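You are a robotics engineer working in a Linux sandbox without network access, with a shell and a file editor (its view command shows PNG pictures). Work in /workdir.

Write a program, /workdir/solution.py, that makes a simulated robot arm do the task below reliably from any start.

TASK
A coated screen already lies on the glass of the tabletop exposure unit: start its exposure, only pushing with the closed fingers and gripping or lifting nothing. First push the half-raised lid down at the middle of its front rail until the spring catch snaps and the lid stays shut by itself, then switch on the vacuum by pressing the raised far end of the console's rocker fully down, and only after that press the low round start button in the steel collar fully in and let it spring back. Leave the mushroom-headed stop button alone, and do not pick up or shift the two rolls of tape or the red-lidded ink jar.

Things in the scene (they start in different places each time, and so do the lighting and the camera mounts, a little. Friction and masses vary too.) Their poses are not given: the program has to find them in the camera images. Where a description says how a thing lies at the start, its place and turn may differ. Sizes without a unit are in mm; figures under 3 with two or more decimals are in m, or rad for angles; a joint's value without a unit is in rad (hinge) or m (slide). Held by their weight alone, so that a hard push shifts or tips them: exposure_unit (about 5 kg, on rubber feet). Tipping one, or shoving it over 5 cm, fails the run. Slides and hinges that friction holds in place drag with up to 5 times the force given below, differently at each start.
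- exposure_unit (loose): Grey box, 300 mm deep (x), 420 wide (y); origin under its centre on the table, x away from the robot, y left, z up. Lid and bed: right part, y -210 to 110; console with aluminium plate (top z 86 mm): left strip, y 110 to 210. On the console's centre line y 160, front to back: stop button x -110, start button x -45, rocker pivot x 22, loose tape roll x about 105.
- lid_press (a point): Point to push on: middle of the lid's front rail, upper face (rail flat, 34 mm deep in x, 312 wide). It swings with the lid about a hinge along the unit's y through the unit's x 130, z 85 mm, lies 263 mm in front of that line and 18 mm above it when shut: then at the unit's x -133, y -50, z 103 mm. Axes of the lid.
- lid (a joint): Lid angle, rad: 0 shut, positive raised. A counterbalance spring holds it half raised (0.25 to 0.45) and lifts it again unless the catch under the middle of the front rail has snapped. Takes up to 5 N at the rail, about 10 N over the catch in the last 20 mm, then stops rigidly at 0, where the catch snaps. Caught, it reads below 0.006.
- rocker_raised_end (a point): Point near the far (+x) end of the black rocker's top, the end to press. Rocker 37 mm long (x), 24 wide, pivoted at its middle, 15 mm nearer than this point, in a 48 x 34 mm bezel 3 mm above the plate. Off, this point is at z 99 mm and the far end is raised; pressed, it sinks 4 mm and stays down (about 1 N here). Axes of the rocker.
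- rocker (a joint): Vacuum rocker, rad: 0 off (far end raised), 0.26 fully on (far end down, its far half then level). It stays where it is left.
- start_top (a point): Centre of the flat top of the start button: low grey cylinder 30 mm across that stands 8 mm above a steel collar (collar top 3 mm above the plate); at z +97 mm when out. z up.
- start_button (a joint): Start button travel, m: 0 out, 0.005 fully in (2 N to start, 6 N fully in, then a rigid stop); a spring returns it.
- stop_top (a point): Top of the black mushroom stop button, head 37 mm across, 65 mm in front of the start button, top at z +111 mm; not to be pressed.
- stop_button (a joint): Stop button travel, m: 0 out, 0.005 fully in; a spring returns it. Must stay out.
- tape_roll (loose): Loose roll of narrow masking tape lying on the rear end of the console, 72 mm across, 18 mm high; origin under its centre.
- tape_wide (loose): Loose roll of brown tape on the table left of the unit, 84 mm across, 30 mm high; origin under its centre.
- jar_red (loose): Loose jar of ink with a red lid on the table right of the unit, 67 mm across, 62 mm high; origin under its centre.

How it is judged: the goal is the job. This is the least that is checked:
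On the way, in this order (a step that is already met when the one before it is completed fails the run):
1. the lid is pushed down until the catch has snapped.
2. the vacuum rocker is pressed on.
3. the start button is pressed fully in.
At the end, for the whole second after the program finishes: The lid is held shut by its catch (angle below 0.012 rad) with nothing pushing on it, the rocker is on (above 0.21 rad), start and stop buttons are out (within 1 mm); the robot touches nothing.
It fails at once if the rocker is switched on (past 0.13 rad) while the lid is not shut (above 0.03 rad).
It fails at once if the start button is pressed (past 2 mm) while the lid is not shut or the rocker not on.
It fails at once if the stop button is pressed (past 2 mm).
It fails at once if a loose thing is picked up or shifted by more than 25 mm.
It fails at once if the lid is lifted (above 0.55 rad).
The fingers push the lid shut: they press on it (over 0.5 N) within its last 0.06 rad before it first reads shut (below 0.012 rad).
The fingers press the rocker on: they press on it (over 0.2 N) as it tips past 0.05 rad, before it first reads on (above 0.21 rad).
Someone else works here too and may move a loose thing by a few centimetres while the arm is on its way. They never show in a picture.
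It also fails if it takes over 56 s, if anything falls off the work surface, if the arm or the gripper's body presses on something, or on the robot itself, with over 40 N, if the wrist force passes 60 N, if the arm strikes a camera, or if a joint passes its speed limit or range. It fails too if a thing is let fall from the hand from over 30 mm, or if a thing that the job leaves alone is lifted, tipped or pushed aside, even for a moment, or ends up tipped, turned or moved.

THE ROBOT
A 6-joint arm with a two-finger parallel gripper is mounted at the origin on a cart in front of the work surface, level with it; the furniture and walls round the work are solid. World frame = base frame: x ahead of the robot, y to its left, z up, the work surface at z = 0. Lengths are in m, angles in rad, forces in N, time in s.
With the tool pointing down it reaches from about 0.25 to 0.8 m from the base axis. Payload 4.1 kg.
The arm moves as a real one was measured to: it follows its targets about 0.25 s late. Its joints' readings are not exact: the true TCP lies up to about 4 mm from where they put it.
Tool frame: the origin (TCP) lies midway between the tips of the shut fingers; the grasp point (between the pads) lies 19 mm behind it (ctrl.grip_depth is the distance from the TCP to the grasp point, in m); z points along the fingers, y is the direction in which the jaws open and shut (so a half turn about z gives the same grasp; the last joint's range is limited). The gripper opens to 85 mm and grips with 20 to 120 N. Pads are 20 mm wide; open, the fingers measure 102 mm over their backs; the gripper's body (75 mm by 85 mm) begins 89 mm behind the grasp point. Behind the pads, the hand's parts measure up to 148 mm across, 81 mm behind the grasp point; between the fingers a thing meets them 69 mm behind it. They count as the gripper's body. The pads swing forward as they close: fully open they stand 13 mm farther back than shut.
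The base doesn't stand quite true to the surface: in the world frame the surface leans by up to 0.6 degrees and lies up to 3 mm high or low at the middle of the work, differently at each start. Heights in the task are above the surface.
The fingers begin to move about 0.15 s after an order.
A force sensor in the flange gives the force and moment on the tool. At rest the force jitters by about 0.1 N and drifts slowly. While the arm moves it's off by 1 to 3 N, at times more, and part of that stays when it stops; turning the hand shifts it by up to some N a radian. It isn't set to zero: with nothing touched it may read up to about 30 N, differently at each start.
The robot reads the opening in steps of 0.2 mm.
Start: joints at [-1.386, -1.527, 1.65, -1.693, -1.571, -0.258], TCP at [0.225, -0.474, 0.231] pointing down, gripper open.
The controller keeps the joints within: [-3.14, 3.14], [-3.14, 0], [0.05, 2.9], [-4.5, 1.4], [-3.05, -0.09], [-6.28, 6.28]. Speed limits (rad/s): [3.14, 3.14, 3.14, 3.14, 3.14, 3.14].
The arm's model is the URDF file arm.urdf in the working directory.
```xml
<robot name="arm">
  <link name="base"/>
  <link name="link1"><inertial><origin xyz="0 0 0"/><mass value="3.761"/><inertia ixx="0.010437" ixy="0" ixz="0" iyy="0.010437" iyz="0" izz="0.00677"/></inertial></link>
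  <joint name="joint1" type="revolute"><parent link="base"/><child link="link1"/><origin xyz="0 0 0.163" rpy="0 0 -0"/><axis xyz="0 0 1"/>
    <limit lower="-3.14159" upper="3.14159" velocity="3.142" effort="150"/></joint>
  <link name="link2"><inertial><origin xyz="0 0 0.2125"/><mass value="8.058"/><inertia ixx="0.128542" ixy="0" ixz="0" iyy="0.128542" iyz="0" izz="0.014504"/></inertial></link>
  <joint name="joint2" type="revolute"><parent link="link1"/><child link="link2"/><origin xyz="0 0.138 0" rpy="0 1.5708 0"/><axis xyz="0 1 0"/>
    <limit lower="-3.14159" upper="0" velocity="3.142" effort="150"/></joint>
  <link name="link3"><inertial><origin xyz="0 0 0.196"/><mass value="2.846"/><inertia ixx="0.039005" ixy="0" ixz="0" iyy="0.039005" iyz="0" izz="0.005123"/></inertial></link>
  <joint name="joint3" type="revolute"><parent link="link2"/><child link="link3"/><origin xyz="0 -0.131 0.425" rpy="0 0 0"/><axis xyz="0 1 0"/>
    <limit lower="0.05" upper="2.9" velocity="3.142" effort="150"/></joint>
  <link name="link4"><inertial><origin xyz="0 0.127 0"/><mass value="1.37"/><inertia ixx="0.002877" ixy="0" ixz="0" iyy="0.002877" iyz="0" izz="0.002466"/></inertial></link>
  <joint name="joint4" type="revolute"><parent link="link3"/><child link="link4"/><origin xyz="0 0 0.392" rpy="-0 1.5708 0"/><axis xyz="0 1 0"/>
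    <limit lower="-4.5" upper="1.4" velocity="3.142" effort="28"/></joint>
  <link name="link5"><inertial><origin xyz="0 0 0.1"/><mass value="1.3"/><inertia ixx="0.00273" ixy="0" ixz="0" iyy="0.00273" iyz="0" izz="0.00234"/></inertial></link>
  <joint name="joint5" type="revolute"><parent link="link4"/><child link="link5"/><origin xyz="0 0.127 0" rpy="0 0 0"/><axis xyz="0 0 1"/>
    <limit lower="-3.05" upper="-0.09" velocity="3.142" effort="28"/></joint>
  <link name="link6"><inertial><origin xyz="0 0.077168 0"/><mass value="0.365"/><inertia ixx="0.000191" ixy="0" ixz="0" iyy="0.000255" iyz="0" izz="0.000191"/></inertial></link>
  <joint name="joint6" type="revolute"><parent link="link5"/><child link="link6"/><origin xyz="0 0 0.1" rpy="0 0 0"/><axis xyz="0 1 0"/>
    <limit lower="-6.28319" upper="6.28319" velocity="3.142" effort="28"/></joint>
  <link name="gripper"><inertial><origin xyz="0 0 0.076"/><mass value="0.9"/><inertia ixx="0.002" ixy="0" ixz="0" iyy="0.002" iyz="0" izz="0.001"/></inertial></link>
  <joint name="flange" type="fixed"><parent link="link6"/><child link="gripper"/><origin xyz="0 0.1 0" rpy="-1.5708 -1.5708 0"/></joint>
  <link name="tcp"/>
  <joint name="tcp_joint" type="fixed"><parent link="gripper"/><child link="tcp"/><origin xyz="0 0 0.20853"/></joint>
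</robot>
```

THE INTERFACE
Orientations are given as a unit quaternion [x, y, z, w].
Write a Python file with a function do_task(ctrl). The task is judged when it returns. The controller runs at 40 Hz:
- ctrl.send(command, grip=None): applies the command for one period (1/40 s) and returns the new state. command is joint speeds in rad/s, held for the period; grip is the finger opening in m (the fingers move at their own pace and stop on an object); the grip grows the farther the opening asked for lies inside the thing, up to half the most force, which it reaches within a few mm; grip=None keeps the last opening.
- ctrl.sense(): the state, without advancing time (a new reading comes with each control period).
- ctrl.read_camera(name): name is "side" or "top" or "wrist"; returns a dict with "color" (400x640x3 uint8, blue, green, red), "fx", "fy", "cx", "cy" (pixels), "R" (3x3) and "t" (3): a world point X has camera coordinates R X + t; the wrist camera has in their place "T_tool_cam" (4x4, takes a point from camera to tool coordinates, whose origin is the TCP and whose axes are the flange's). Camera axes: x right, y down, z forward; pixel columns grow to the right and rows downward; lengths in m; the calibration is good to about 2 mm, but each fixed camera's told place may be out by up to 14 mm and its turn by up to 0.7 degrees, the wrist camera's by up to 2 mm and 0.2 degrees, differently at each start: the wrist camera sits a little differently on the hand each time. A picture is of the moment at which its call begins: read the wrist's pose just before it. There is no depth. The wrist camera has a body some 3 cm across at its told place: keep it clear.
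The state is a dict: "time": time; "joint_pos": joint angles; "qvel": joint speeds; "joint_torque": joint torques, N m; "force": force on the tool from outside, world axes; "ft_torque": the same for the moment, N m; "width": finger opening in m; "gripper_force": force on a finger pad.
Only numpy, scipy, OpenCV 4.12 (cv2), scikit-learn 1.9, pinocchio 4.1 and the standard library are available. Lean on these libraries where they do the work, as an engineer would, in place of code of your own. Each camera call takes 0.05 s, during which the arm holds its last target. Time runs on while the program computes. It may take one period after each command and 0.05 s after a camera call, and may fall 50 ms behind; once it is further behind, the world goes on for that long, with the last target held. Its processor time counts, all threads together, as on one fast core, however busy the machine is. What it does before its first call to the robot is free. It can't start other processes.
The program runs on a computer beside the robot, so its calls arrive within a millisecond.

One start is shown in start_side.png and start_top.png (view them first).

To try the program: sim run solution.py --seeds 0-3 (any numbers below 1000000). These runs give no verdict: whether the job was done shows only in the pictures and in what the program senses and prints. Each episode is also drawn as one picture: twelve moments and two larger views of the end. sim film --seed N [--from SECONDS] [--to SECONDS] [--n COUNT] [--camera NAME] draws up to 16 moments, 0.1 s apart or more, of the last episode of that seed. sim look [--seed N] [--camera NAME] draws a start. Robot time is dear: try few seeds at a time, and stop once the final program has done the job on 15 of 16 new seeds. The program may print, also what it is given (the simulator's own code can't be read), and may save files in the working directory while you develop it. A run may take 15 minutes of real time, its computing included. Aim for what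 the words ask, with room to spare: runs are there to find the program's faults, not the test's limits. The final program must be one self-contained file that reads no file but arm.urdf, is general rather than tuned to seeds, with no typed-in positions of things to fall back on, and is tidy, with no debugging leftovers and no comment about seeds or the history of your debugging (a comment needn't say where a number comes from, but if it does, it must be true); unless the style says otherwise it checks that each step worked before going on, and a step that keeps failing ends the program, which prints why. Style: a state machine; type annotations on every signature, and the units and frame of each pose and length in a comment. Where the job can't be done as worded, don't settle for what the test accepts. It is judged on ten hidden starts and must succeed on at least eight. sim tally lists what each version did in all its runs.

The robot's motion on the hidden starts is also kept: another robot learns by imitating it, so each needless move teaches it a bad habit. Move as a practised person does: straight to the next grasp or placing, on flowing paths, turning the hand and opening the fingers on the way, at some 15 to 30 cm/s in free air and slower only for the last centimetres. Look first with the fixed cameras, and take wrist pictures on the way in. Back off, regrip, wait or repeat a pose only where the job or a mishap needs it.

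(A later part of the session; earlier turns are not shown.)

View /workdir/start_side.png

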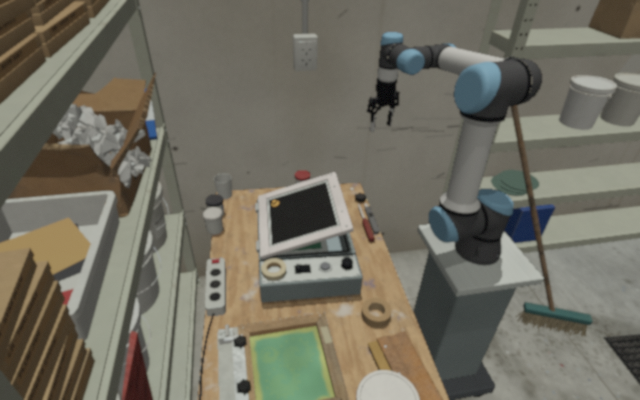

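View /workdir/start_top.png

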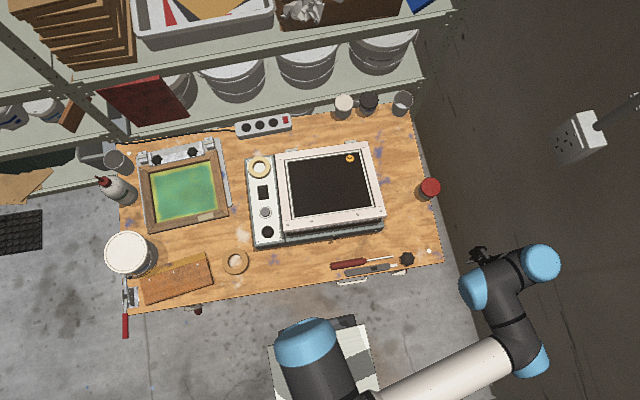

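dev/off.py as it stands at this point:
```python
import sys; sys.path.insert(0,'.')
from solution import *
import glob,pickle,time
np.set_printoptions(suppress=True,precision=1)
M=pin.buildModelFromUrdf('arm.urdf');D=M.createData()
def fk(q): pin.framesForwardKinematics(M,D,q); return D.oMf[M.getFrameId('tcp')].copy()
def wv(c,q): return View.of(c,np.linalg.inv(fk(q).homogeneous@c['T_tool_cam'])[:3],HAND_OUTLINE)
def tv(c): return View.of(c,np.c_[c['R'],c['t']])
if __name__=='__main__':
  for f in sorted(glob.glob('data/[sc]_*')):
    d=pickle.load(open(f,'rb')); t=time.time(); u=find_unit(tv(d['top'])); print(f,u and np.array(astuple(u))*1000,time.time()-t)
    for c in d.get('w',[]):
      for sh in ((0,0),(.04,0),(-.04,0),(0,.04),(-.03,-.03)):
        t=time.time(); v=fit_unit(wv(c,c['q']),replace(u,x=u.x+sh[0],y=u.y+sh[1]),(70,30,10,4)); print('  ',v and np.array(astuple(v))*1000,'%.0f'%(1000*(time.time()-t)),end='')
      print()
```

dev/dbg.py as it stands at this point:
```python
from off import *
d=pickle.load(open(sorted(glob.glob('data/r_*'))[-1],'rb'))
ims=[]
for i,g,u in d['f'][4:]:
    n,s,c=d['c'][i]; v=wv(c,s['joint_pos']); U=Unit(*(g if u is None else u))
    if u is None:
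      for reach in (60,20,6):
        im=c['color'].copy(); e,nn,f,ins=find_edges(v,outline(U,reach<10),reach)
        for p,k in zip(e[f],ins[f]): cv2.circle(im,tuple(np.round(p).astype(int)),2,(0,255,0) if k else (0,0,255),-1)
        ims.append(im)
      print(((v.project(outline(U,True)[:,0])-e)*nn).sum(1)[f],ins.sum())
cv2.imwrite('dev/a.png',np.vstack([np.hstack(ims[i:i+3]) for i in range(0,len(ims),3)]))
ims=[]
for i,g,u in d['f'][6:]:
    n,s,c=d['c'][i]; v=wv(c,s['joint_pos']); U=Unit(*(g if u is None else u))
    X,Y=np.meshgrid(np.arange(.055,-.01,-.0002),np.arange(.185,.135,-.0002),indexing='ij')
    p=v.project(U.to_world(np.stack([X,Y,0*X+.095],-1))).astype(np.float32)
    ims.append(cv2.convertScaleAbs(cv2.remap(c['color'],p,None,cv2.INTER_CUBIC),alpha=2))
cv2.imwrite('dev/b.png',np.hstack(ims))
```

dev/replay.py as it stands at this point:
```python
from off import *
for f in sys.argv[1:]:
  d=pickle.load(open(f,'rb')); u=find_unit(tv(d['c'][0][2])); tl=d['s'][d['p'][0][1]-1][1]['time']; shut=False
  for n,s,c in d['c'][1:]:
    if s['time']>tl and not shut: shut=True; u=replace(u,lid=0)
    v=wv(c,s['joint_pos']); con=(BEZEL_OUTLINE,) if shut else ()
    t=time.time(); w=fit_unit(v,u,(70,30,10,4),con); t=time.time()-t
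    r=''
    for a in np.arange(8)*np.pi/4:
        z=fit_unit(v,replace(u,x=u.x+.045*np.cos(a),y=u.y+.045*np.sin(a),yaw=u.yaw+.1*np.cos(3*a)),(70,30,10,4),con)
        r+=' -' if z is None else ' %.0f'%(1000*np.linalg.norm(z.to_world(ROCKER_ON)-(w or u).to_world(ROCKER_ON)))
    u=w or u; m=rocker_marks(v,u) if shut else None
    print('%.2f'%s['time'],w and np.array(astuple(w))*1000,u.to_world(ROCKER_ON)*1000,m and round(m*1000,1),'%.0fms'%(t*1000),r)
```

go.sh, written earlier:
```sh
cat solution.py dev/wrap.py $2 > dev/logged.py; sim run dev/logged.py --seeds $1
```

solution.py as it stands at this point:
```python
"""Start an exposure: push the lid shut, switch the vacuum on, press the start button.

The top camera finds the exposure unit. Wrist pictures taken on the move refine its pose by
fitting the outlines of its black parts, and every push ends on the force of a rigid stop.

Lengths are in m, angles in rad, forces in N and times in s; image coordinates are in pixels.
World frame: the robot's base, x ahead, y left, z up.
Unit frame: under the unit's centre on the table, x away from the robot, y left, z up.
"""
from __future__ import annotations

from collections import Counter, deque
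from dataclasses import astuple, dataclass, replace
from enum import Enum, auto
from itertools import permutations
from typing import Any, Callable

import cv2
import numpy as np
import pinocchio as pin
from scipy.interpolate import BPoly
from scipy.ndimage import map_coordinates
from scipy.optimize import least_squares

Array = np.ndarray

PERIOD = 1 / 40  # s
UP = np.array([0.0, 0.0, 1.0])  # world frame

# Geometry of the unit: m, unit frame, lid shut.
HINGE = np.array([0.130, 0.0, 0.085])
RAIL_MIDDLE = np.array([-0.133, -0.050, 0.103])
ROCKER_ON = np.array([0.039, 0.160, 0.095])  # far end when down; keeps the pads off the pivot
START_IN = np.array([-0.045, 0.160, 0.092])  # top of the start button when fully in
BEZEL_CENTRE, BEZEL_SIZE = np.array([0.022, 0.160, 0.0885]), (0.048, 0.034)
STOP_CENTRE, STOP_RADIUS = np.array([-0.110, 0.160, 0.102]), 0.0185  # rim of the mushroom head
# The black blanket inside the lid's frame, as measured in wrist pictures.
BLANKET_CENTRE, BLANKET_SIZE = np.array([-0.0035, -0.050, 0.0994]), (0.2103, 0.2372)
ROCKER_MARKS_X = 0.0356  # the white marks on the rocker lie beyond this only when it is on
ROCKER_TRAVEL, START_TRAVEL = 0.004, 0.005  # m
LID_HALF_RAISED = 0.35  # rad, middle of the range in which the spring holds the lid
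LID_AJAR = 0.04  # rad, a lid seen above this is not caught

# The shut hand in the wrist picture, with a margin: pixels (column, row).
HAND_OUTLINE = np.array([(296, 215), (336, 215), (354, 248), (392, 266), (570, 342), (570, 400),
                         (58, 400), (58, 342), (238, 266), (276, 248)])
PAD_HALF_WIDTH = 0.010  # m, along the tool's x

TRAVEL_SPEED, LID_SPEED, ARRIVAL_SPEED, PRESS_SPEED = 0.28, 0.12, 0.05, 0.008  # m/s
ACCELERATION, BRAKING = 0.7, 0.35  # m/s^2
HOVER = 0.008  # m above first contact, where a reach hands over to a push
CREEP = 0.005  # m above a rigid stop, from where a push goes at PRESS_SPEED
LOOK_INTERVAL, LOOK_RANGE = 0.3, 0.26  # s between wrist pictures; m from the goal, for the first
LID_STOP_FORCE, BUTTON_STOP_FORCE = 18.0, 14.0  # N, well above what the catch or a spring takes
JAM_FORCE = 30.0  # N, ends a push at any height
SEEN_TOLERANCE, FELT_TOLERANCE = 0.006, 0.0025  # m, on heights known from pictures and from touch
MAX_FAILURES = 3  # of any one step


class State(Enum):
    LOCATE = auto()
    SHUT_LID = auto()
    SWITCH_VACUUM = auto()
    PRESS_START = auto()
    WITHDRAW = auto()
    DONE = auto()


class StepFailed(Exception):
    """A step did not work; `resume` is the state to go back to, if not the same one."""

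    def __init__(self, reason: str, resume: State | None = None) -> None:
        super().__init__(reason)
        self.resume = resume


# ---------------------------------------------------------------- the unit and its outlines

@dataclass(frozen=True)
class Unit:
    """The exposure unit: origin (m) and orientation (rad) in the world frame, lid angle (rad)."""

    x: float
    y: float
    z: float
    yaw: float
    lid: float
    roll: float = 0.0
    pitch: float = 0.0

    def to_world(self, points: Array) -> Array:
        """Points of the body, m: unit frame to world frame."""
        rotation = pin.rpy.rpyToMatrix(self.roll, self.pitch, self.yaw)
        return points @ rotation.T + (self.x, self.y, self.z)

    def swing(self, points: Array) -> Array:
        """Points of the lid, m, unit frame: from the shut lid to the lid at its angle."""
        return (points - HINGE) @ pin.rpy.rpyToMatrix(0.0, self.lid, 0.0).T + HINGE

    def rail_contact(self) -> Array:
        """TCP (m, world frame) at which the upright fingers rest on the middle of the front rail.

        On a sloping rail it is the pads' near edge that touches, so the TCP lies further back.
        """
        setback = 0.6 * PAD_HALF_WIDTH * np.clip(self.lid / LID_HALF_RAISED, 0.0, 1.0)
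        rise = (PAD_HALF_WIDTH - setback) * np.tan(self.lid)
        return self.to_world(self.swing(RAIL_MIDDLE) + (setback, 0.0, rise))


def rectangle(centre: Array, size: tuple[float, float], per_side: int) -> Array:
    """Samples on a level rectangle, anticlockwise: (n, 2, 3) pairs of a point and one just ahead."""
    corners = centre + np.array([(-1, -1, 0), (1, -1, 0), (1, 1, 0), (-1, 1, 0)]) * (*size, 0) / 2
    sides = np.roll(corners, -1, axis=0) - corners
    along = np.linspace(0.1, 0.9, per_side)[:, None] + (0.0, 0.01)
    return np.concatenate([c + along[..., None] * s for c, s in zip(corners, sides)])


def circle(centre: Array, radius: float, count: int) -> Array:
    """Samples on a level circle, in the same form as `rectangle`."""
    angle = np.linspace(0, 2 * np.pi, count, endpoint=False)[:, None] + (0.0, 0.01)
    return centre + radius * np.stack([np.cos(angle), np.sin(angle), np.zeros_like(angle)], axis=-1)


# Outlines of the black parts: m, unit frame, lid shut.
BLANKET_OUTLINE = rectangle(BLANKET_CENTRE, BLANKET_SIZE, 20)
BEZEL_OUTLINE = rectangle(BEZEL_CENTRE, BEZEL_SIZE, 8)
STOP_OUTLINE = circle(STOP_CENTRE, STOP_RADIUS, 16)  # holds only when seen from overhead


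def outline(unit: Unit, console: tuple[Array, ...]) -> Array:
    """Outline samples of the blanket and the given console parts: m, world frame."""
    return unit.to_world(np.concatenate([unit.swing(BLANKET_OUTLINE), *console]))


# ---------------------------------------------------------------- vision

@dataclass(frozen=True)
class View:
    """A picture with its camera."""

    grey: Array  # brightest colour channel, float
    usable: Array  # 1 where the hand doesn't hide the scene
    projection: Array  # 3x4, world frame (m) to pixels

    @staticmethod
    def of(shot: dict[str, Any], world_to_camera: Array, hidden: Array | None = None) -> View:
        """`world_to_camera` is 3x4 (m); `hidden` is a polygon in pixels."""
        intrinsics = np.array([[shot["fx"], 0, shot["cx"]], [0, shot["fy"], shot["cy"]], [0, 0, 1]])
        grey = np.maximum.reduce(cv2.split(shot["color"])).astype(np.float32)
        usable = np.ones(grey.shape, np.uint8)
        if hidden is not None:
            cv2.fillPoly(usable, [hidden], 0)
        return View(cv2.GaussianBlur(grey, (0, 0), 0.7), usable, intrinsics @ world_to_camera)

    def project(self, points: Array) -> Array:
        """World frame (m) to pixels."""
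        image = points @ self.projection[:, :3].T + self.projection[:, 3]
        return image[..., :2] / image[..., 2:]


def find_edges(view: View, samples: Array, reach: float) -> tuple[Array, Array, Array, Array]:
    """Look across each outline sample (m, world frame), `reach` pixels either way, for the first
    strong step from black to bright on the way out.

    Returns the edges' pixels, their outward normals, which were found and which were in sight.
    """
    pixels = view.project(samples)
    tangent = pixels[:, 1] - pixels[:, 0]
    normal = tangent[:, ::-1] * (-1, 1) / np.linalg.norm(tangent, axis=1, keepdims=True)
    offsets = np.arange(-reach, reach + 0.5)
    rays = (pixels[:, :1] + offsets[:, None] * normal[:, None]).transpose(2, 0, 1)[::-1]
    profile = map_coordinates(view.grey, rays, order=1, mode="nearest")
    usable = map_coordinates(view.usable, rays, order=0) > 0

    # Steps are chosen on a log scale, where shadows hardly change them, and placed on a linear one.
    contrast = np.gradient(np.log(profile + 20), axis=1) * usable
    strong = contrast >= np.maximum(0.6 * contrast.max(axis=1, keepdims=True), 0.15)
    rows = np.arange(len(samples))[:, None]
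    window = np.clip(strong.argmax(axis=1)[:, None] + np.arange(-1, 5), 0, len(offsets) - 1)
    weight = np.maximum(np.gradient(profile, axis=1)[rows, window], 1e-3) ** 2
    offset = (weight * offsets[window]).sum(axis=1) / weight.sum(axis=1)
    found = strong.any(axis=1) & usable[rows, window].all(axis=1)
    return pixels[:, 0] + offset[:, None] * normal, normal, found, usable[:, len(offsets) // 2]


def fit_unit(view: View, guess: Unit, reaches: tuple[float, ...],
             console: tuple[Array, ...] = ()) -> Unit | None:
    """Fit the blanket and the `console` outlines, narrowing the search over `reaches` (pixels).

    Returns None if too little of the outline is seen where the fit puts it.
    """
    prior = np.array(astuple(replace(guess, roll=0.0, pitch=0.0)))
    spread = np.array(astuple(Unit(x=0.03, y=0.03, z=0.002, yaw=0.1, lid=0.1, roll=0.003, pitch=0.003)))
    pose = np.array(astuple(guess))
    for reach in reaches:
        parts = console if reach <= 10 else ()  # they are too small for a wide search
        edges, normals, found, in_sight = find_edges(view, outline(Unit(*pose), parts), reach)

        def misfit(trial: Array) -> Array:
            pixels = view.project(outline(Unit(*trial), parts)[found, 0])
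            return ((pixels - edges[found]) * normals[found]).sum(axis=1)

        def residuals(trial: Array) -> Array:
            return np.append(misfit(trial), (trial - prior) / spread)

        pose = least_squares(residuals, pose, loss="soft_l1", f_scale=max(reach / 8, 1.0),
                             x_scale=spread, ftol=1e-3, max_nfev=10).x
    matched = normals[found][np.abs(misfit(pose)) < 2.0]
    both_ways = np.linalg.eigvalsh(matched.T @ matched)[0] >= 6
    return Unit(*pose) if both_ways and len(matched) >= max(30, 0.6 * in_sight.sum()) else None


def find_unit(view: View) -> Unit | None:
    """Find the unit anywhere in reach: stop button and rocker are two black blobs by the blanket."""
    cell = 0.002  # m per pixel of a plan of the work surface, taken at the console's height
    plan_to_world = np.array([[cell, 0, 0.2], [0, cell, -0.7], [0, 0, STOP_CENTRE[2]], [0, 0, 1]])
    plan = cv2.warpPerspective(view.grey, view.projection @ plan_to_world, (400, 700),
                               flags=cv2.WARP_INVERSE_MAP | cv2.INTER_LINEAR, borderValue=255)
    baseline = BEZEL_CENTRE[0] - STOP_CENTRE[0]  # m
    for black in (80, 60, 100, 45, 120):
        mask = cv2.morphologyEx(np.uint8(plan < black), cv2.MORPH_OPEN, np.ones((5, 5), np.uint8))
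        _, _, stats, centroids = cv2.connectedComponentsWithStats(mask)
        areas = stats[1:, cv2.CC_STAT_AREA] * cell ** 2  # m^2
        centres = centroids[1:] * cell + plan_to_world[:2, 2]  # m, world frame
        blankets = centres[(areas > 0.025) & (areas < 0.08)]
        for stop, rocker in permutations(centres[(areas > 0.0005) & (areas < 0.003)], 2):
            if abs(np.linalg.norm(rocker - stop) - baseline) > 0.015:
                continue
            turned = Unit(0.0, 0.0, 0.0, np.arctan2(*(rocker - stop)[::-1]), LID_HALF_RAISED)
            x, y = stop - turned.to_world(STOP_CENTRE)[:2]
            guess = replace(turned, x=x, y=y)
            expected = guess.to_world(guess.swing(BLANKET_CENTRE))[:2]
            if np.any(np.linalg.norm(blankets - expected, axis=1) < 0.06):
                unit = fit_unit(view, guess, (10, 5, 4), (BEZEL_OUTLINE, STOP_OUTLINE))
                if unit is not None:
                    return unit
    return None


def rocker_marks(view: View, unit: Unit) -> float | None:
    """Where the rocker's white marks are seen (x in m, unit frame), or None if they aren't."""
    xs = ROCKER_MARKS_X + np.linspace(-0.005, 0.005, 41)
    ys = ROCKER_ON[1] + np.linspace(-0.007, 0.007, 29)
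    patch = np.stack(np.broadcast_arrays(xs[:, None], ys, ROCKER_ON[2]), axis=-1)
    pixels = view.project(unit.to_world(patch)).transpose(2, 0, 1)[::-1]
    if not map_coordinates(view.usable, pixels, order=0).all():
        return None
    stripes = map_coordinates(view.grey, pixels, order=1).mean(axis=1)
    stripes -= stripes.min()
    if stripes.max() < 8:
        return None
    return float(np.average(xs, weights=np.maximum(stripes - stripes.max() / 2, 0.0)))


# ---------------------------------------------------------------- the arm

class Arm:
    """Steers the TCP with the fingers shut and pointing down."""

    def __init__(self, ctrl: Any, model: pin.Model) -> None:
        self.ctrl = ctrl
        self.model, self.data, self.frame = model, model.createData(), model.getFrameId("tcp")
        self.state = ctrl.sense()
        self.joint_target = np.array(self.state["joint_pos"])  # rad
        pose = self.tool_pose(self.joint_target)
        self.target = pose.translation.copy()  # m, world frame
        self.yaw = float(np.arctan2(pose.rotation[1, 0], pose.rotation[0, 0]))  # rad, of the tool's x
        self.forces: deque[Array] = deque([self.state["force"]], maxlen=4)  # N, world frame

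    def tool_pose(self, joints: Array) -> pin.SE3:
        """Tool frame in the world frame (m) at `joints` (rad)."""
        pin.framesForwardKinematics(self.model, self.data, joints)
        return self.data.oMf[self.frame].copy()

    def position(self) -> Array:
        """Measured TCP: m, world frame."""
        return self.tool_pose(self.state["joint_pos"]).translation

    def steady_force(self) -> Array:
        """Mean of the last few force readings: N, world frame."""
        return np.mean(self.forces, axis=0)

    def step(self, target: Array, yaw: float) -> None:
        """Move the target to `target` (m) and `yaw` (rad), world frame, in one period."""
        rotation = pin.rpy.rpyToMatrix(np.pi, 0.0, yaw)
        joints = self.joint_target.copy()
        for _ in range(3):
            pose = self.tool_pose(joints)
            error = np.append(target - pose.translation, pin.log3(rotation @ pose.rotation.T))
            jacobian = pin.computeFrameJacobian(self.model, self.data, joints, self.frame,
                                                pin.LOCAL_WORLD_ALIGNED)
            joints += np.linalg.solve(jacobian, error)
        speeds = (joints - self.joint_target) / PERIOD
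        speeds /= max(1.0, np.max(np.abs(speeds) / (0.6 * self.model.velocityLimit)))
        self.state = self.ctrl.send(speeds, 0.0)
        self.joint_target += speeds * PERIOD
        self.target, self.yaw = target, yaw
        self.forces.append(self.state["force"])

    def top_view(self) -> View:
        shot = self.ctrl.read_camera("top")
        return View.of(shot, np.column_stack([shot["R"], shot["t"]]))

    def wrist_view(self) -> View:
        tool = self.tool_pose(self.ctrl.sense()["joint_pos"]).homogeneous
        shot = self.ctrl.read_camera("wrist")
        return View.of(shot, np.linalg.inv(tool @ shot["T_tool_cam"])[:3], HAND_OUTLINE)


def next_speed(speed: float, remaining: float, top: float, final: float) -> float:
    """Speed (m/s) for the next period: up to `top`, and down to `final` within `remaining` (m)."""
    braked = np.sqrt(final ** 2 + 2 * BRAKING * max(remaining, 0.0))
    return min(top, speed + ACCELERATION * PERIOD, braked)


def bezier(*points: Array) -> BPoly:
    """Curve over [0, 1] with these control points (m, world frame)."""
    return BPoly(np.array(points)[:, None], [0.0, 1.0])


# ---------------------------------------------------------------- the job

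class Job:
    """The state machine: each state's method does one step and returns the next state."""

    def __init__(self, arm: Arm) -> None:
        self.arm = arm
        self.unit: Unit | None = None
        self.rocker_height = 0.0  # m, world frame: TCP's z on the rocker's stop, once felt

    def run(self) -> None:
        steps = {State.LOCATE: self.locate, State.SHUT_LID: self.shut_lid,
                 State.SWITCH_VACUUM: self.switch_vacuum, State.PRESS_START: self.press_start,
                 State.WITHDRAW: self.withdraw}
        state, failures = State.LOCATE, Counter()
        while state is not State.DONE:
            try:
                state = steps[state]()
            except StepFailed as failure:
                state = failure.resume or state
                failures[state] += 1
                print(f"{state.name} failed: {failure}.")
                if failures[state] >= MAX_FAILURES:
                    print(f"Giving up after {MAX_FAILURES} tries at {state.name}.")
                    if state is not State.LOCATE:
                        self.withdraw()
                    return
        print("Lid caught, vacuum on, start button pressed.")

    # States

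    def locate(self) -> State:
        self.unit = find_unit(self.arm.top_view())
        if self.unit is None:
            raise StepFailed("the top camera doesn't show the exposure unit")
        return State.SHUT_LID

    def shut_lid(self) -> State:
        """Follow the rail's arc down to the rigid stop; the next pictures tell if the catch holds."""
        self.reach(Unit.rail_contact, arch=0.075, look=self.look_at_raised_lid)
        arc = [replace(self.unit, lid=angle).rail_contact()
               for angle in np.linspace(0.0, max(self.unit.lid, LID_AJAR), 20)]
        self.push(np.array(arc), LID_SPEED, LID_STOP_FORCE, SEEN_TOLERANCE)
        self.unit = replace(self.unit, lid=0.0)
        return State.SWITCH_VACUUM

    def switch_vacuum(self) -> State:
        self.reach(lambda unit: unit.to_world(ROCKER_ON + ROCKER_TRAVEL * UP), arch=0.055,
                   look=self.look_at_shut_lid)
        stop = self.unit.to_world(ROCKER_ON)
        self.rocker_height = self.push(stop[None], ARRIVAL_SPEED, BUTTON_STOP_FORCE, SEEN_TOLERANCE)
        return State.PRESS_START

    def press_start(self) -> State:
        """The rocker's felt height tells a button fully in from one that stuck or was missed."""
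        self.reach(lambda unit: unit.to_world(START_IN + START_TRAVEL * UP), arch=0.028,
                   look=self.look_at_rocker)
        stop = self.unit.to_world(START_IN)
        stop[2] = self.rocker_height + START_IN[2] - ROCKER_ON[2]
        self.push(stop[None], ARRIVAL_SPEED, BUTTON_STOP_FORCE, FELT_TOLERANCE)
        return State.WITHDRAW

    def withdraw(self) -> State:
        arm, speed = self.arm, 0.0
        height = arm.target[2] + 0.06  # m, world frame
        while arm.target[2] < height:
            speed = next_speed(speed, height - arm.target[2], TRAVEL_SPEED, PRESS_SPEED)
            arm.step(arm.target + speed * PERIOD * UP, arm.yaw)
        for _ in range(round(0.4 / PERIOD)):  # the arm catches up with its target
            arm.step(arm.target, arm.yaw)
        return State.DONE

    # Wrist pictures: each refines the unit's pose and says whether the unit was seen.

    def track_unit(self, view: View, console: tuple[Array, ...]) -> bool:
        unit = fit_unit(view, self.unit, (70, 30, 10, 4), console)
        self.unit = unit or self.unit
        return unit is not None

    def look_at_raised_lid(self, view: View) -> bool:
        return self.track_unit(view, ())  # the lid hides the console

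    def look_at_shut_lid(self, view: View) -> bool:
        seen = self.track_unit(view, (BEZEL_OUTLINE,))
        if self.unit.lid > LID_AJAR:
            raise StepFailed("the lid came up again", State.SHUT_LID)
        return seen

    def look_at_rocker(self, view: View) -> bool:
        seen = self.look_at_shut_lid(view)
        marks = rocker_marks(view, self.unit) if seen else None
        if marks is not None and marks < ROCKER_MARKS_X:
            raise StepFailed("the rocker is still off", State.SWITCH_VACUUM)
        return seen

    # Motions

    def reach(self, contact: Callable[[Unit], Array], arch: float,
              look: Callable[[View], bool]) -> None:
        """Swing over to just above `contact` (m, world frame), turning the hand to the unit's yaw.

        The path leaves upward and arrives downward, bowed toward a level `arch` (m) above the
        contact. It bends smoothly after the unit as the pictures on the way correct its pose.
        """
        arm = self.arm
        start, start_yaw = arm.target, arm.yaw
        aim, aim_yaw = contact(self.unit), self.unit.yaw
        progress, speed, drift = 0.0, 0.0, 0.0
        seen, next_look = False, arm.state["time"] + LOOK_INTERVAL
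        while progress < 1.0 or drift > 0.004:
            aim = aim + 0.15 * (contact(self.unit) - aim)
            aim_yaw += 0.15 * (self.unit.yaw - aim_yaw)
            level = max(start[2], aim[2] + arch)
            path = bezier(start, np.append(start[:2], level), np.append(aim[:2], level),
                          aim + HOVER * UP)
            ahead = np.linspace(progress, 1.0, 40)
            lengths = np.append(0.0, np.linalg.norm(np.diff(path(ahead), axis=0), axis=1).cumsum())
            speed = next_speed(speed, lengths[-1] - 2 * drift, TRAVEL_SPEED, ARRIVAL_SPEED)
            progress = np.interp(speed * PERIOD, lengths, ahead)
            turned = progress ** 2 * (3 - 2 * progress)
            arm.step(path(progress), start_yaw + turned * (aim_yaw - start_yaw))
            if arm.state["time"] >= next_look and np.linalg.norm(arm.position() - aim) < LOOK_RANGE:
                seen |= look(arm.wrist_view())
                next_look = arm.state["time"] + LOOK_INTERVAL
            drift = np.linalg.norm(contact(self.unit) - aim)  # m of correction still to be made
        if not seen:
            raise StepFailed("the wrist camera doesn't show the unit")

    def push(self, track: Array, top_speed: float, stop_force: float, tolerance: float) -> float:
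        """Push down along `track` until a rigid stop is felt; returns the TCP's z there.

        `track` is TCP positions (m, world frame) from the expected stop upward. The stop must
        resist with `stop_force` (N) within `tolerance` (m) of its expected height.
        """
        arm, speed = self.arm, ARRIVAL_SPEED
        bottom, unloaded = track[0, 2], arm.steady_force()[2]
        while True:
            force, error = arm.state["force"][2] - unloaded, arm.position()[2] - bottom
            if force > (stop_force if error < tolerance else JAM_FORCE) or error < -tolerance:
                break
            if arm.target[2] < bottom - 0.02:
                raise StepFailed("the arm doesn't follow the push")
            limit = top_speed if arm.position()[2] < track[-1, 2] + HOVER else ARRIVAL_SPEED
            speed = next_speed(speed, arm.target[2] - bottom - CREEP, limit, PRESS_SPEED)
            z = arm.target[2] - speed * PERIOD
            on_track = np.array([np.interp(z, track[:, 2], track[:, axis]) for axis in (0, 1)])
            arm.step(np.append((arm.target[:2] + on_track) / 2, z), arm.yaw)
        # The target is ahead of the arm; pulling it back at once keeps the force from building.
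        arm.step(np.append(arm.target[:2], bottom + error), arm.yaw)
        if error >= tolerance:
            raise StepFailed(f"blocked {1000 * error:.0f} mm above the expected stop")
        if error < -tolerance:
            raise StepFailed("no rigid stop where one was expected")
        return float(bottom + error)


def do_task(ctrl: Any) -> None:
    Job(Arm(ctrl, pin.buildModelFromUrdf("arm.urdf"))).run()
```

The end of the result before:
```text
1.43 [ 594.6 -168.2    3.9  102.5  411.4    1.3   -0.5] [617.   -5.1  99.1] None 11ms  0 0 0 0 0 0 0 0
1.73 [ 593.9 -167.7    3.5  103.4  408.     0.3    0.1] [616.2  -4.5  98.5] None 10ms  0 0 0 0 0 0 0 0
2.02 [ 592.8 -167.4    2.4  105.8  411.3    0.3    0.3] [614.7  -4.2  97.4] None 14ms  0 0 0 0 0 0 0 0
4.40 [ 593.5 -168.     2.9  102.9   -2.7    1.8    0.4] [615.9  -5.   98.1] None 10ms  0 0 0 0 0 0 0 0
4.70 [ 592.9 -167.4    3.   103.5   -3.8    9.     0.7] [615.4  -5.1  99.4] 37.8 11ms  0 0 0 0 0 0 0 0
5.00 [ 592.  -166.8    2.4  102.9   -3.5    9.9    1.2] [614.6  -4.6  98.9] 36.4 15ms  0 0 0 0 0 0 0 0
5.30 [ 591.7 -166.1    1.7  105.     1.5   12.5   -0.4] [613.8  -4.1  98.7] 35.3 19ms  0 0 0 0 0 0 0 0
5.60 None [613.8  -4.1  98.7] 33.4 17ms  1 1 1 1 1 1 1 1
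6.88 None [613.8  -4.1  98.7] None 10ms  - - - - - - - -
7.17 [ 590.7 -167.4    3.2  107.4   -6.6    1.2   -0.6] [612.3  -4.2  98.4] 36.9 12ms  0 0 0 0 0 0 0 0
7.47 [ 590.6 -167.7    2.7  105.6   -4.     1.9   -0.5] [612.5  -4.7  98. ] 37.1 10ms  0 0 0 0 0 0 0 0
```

```bash
cd /workdir; cat > dev/dbg.py <<'E'
from off import *
import solution
d=pickle.load(open(sorted(glob.glob('data/r_*'))[0],'rb'))
n,s,c=d['c'][8]; v=wv(c,s['joint_pos']); u=Unit(.5917,-.1661,.0017,.105,.0015,.0125,-.0004)
ls=solution.least_squares
def l2(*a,**k):
    r=ls(*a,**k); print(r.x*1000,r.nfev,r.status,r.fun); return r
solution.least_squares=l2
print(fit_unit(v,u,(70,30,10,4),(BEZEL_OUTLINE,)))
E
python dev/dbg.py
```

```text
[ 591.9 -168.2  -52.1   69.2  264.8   25.1    5.2] 6 2 [  4.4  10.8   7.2  -3.6  -3.3  -2.9  -2.7  -2.3  -1.9  -1.6  -1.1  -0.9
  -0.4   0.    0.4   0.9   1.3   1.7   2.1   2.5   3.5   2.9   2.6   2.3
   1.8   1.6   1.1   0.8   0.4  -0.1  -0.2  -0.9  -4.   -3.8  -3.6  -3.3
   0.   -0.1 -26.9  -0.4   2.6   8.4   1.7]
[ 591.2 -171.5  -60.    85.6  351.     5.7    2.5] 5 2 [  8.9   6.7  -1.8  -1.8  -1.7  -1.5  -1.4  -1.2  -1.   -0.8  -0.7  -0.5
  -0.3  -0.1   0.1   0.4   0.5   0.7   0.9   1.1   1.3   1.5   5.2   4.6
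   3.8   3.4   2.4   1.8   1.1   0.5  -0.2  -0.9  -1.6  -2.4  -2.9  -3.9
  -1.4  -1.2  -1.   -0.7  -0.5  -0.   -0.2 -30.9  -0.2   3.5   1.9   0.8]
[ 589.4 -157.1  -38.9  100.   269.7   87.3    0.7] 8 2 [  3.1   4.    0.8  -1.2  -1.2  -1.1  -1.1  -0.9  -0.8  -0.6  -0.5  -0.5
  -0.3  -0.1   0.    0.1   0.3   0.4   0.6   0.7   0.8   0.9   1.1   6.9
   6.2   5.3   4.6   3.6   3.1   2.    1.3   0.3  -0.5  -1.3  -2.1  -3.
  -4.    0.6   0.   -0.5  -1.1  -1.7   1.1   1.    0.9   0.7   0.6  18.9
  -0.1   0.3 -20.3  -0.    2.7  29.1   0.2]
[ 588.6 -154.6  -34.6  107.6  259.    99.1    1.4] 6 2 [  2.4   3.    0.4  -0.4  -0.6  -0.5  -0.5  -0.4  -0.4  -0.3  -0.3  -0.3
  -0.2  -0.1   0.    0.    0.1   0.1   0.2   0.3   0.4   0.4   0.5   4.7
   4.4   3.5   2.2   1.1   0.3  -0.7  -2.3  -3.2  -3.6   1.4   0.6  -0.2
  -0.9  -1.7  -2.8  -0.6  -0.6  -0.8  -1.5  -0.7  -0.9  -1.3  -0.7  -0.8
  -0.8  -0.9  -1.   -1.   -0.1   0.4 -18.2   0.    2.6  33.    0.5]
None
```

```bash
cd /workdir; python - <<'E'
s=open('solution.py').read()
a='''            return np.append(misfit(trial), (trial - prior) / spread)

        pose = least_squares(residuals, pose, loss="soft_l1", f_scale=max(reach / 8, 1.0),
                             x_scale=spread, ftol=1e-3, max_nfev=10).x
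'''
b='''            return np.append(misfit(trial) / (reach / 5), (trial - prior) / spread)

        pose = least_squares(residuals, pose, loss="soft_l1", x_scale=spread, ftol=1e-3, max_nfev=10).x
'''
assert a in s
s=s.replace(a,b)
s=s.replace("roll=0.003, pitch=0.003","roll=0.005, pitch=0.005")
s=s.replace('''    found = strong.any(axis=1) & usable[rows, window].all(axis=1)
    return pixels[:, 0] + offset[:, None] * normal, normal, found, usable[:, len(offsets) // 2]''','''    in_sight = usable[:, len(offsets) // 2]
    found = in_sight & strong.any(axis=1) & usable[rows, window].all(axis=1)
    return pixels[:, 0] + offset[:, None] * normal, normal, found, in_sight''')
open('solution.py','w').write(s)
E
python dev/replay.py data/r_*; python dev/off.py | cut -c1-130
```

```text
1.43 [ 594.7 -167.7    3.5  102.6  412.8    4.5   -1.5] [617.   -5.   99.3] None 14ms  0 0 0 0 0 0 0 0
1.73 [ 593.8 -167.5    3.4  103.4  408.8    1.4    0.1] [616.1  -4.5  98.6] None 12ms  0 0 0 0 0 0 0 0
2.02 [ 592.7 -167.3    2.4  105.6  411.3    0.9    0.7] [614.7  -4.2  97.5] None 12ms  0 0 0 0 0 0 0 0
4.40 [ 593.5 -167.9    2.6  103.    -0.1    5.5    0.2] [615.9  -5.2  98.5] None 12ms  0 0 0 0 0 0 0 0
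4.70 [ 593.  -167.3    2.7  103.7   -0.8   12.     0.3] [615.3  -5.3  99.6] 37.8 13ms  0 0 0 0 0 0 0 0
5.00 [ 591.9 -166.8    2.4  102.9   -2.7   11.3    1.7] [614.6  -4.7  99.1] 36.4 15ms  0 0 0 0 - 1 0 0
5.30 [ 592.  -166.     1.4  104.8    5.2   14.4   -3.5] [613.8  -4.2  98.9] 35.3 15ms  0 0 0 0 0 0 0 0
5.60 [ 591.2 -166.4    2.8  105.1   -3.5    7.7   -1.7] [613.1  -4.   99.1] 34.2 18ms  0 0 0 0 0 0 0 0
6.88 None [613.1  -4.   99.1] None 13ms  - - - - - - - -
7.17 [ 590.7 -167.2    3.2  107.1   -5.8    2.8   -1.2] [612.3  -4.2  98.7] 37.0 13ms  0 0 0 0 0 0 0 0
7.47 [ 590.7 -167.4    2.2  105.5   -0.8    4.6   -2.2] [612.5  -4.7  98. ] 37.1 12ms  0 0 0 0 0 0 0 0
data/c_1799213934490.pkl [ 618.7  -67.2   -2.9 -230.4  296.7    0.8    1.1] 0.01796579360961914
   None 16   None 9   None 22   None 19   [ 603.6 -118.    -3.  -236.3    3.2    0.1   -0.2] 24
   None 17   None 15   None 24   None 22   None 20
   [ 635.6  -82.5   -0.9 -240.4  288.5    0.6   -1.2] 15   [ 635.7  -82.5   -0.9 -240.4  288.5    0.7   -1.2] 16   [ 635.6  -82.5 
   [ 632.2  -81.3   -1.7 -239.4  291.7    0.8   -0.8] 15   [ 632.2  -81.3   -1.7 -239.5  291.6    0.8   -0.9] 15   [ 632.2  -81.3 
   [ 630.8  -80.8   -2.2 -238.8  293.5    0.2   -0.5] 15   [ 630.8  -80.8   -2.2 -238.8  293.4    0.3   -0.6] 15   [ 630.8  -80.8 
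   [ 630.5  -80.7   -2.3 -239.5  294.3    0.4   -0.5] 16   [ 630.5  -80.7   -2.3 -239.5  294.3    0.4   -0.5] 15   [ 630.5  -80.7 
   [ 628.8  -80.3   -3.1 -239.   294.6    0.3    0.1] 16   [ 628.8  -80.3   -3.1 -239.   294.6    0.4    0.1] 18   [ 628.7  -80.3 
   [ 628.6  -77.5   -1.9 -240.2  294.9    5.5   -0.7] 17   [ 628.6  -77.5   -1.9 -240.2  295.     5.5   -0.8] 18   [ 628.6  -77.5 
   [ 628.2  -79.2   -2.6 -240.5  298.6    1.6   -0.2] 15   [ 628.2  -79.1   -2.6 -240.5  298.7    1.6   -0.3] 18   [ 628.2  -79.2 
data/c_1799213934521.pkl [ 598.4 -171.    -0.4  102.2  418.8    5.4   -0.3] 0.015445232391357422
   None 9   None 9   None 19   None 9   None 18
   None 15   None 9   None 21   None 14   None 18
   [ 595.3 -168.5    3.5  100.7  416.     4.3   -1.5] 16   [ 595.3 -168.4    3.5  100.7  416.1    4.4   -1.6] 16   [ 595.3 -168.5 
   [ 593.8 -167.6    2.9  103.3  412.1    1.7   -1.5] 15   [ 593.9 -167.6    2.9  103.3  412.     1.6   -1.5] 16   [ 593.8 -167.6 
   [ 592.7 -167.4    1.8  105.4  415.2    0.6   -1.3] 15   [ 592.7 -167.4    1.8  105.4  415.1    0.6   -1.3] 16   [ 592.7 -167.4 
   [ 592.9 -167.3    1.6  105.   415.     0.8   -1.2] 15   [ 592.9 -167.3    1.6  105.   415.     0.8   -1.3] 16   [ 592.9 -167.3 
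   [ 590.6 -168.1   -0.4  105.4  414.4    0.8   -0. ] 15   [ 590.9 -168.    -0.1  106.1  411.8    1.2   -0.3] 15   [ 591.3 -167.3 
   [ 589.1 -164.5    0.9   99.9  415.    14.    -0.9] 14   [ 589.1 -164.5    0.9   99.8  415.1   14.    -1. ] 17   [ 589.1 -164.5 
   [ 589.4 -168.2    0.1  100.   428.4    0.4   -0.4] 14   [ 589.5 -168.2    0.1  100.   428.5    0.4   -0.5] 14   [ 589.4 -168.2 
data/s_1799213832392.pkl [ 569.7 -163.6    1.1 -272.8  304.1    0.5   -1.8] 0.013692617416381836
data/s_1799213832411.pkl [ 618.8  -91.6    1.4 -178.   424.2    7.4   -1.1] 0.013872146606445312
data/s_1799213832606.pkl [ 618.7  -67.2   -2.9 -230.4  296.7    0.8    1.1] 0.012677192687988281
data/s_1799213833343.pkl [ 598.4 -171.    -0.4  102.2  418.8    5.4   -0.3] 0.012784719467163086
```

```bash
cd /workdir; python - <<'E'
s=open('solution.py').read()
a='''        self.push(np.array(arc), LID_SPEED, LID_STOP_FORCE, SEEN_TOLERANCE)
        self.unit = replace(self.unit, lid=0.0)
'''
b='''        self.unit = replace(self.unit, lid=0.0)
        self.push(np.array(arc), LID_SPEED, LID_STOP_FORCE, SEEN_TOLERANCE)
'''
assert a in s
s=s.replace(a,b).replace("= 0.3, 0.26 ","= 0.3, 0.24 ")
open('solution.py','w').write(s)
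E
sh dev/go.sh 1-4
```

```text
seed 1: ran (11.17 s)
  peaks (forces smoothed over 0.04 s; joint_speed as a share of its limit): {'wrist_N': 26.48, 'joint_speed': 0.19}
  printed:
      t=0.00 [ 618.7  -67.2   -2.9 -230.4  296.7    0.8    1.1] 12ms
      t=1.38 [ 635.8  -82.    -2.9 -240.   288.5    0.1    0. ] 12ms
      t=1.68 [ 633.6  -82.    -1.7 -239.9  292.6    1.2   -0.9] 8ms
      t=1.98 [ 632.3  -81.6   -1.4 -239.3  290.7    0.3   -0.2] 12ms
      t=2.27 [ 631.4  -81.2   -1.6 -238.8  291.     0.3    0.2] 12ms
      press end t=4.05 [ 0.8 -0.3  3. ]
      t=4.60 [ 630.8  -81.    -1.1 -237.     7.     7.2    1.7] 12ms
      t=4.90 [ 630.4  -80.2   -1.4 -237.9    8.9    6.3    1. ] 16ms
      t=5.20 [ 630.4  -79.5   -1.9 -236.    14.5    6.4   -1.8] 16ms
      t=5.50 [ 629.7  -79.5   -1.3 -235.2    9.5    0.3   -0.1] 12ms
      press end t=6.83 [ 1.  -0.5  1.6]
      t=7.12 None 8ms
      t=7.42 [ 629.2  -79.8   -1.3 -234.3    7.9   -2.3    0.5] 13ms
      marks 36.87
      press end t=8.82 [ 0.6 -0.1  0.3]
    Lid caught, vacuum on, start button pressed.
    data/r_1799214355173.pkl
seed 2: ran (11.62 s)
  peaks (forces smoothed over 0.04 s; joint_speed as a share of its limit): {'wrist_N': 24.87, 'joint_speed': 0.19}
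  printed:
      t=0.00 [ 618.8  -91.6    1.4 -178.   424.2    7.4   -1.1] 12ms
      t=1.32 [ 609.3  -91.8   -0.8 -187.4  432.8    6.2    1.2] 12ms
      t=1.62 [ 608.3  -91.8   -0.8 -187.3  432.4    5.4    0. ] 12ms
      t=1.93 [ 607.4  -92.    -0.9 -187.   429.9    1.3    0. ] 12ms
      t=2.23 [ 606.2  -91.8   -1.5 -186.1  430.8    1.2    0.5] 8ms
      press end t=4.45 [ 0.6 -0.3  1.6]
      t=5.03 [ 606.7  -91.5   -1.4 -188.9    3.8   13.2   -0.8] 16ms
      t=5.33 [ 605.6  -90.7   -1.6 -190.2    0.6   11.4    0.7] 16ms
      t=5.62 [ 605.6  -90.1   -2.  -187.8    4.4   14.    -2.3] 17ms
      t=5.92 [ 604.5  -90.6   -0.1 -187.3   -3.5    2.9   -0.9] 12ms
      press end t=7.12 [ 0.7 -0.3  2. ]
      t=7.42 None 12ms
      t=7.72 [ 602.8  -91.1    0.2 -185.9   -4.8    1.1   -0.5] 12ms
      marks 36.88
      t=8.03 [ 602.9  -91.6   -0.6 -186.5   -3.9    3.2   -0.7] 8ms
      marks 37.18
      press end t=9.28 [ 0.4  0.1 -0.4]
    Lid caught, vacuum on, start button pressed.
    data/r_1799214359904.pkl
seed 3: ran (11.7 s)
  peaks (forces smoothed over 0.04 s; joint_speed as a share of its limit): {'wrist_N': 28.01, 'joint_speed': 0.18}
  printed:
      t=0.00 [ 569.7 -163.6    1.1 -272.8  304.1    0.5   -1.8] 12ms
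      t=1.00 [ 574.5 -152.2   -0.4 -288.7  295.1    2.4    1. ] 12ms
      t=1.30 [ 572.6 -151.9    0.3 -287.6  302.4    3.    -0.5] 12ms
      t=1.60 [ 571.6 -151.2    0.1 -285.8  300.2    0.4    0.1] 14ms
      t=1.93 [ 570.5 -150.4   -1.1 -284.7  301.7    0.3    0.9] 8ms
      press end t=4.33 [ 0.2 -0.2 -2.1]
      t=4.90 [ 570.3 -149.9   -1.5 -287.    -5.2    8.6   -0.3] 12ms
      t=5.20 [ 569.5 -149.1   -1.9 -287.3   -6.1    9.     0.4] 16ms
      t=5.50 [ 569.9 -148.5   -2.3 -285.2    0.4   12.6   -3.5] 14ms
      t=5.80 [ 569.  -148.7   -0.7 -284.2   -8.7    2.9   -1.2] 12ms
      press end t=7.17 [ 0.5 -0.2  0.4]
      t=7.47 None 12ms
      t=7.78 [ 568.4 -148.9   -0.2 -282.5  -11.1    0.8   -0.9] 12ms
      marks 36.93
      press end t=9.35 [ 0.4 -0.  -1. ]
    Lid caught, vacuum on, start button pressed.
    data/r_1799214354769.pkl
seed 4: ran (10.87 s)
  peaks (forces smoothed over 0.04 s; joint_speed as a share of its limit): {'wrist_N': 24.76, 'joint_speed': 0.19}
  printed:
      t=0.00 [ 603.6 -182.5  -15.1 -231.1  445.     2.2    1.6] 12ms
      t=1.05 [ 633.4 -181.4  -12.7 -234.6  406.5   -7.3   -1.3] 15ms
      t=1.35 [ 619.5 -183.7   -0.1 -229.4  440.4    1.5   -1.6] 16ms
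      t=1.68 [ 618.2 -183.1    0.4 -229.2  437.7    0.7   -0.4] 12ms
      t=1.98 [ 617.5 -182.6    0.2 -228.8  437.8    0.5    0.1] 11ms
      press end t=3.95 [ 1.1 -0.5  4.4]
      t=4.50 [ 617.1 -183.     0.6 -227.8    4.4    6.5    2.2] 12ms
      t=4.80 [ 616.7 -182.2    0.2 -228.5    6.3    4.8    1.7] 16ms
      t=5.10 [ 616.8 -181.6   -0.3 -225.9   11.9    5.4   -2.6] 12ms
      t=5.40 [ 615.9 -181.6    0.6 -225.3    6.4    0.5   -0.1] 14ms
      press end t=6.53 [ 0.9 -0.7  3. ]
      t=6.83 None 12ms
      t=7.12 [ 615.5 -182.     0.9 -224.6    3.9   -2.3   -0.1] 12ms
      marks 37.02
      press end t=8.53 [ 0.7 -0.2  0.1]
    Lid caught, vacuum on, start button pressed.
    data/r_1799214355626.pkl
seed 1 drawn, picture: /workdir/pics/film_11_1.png
seed 2 drawn, picture: /workdir/pics/film_11_2.png
seed 3 drawn, picture: /workdir/pics/film_11_3.png
seed 4 drawn, picture: /workdir/pics/film_11_4.png
4 run
```

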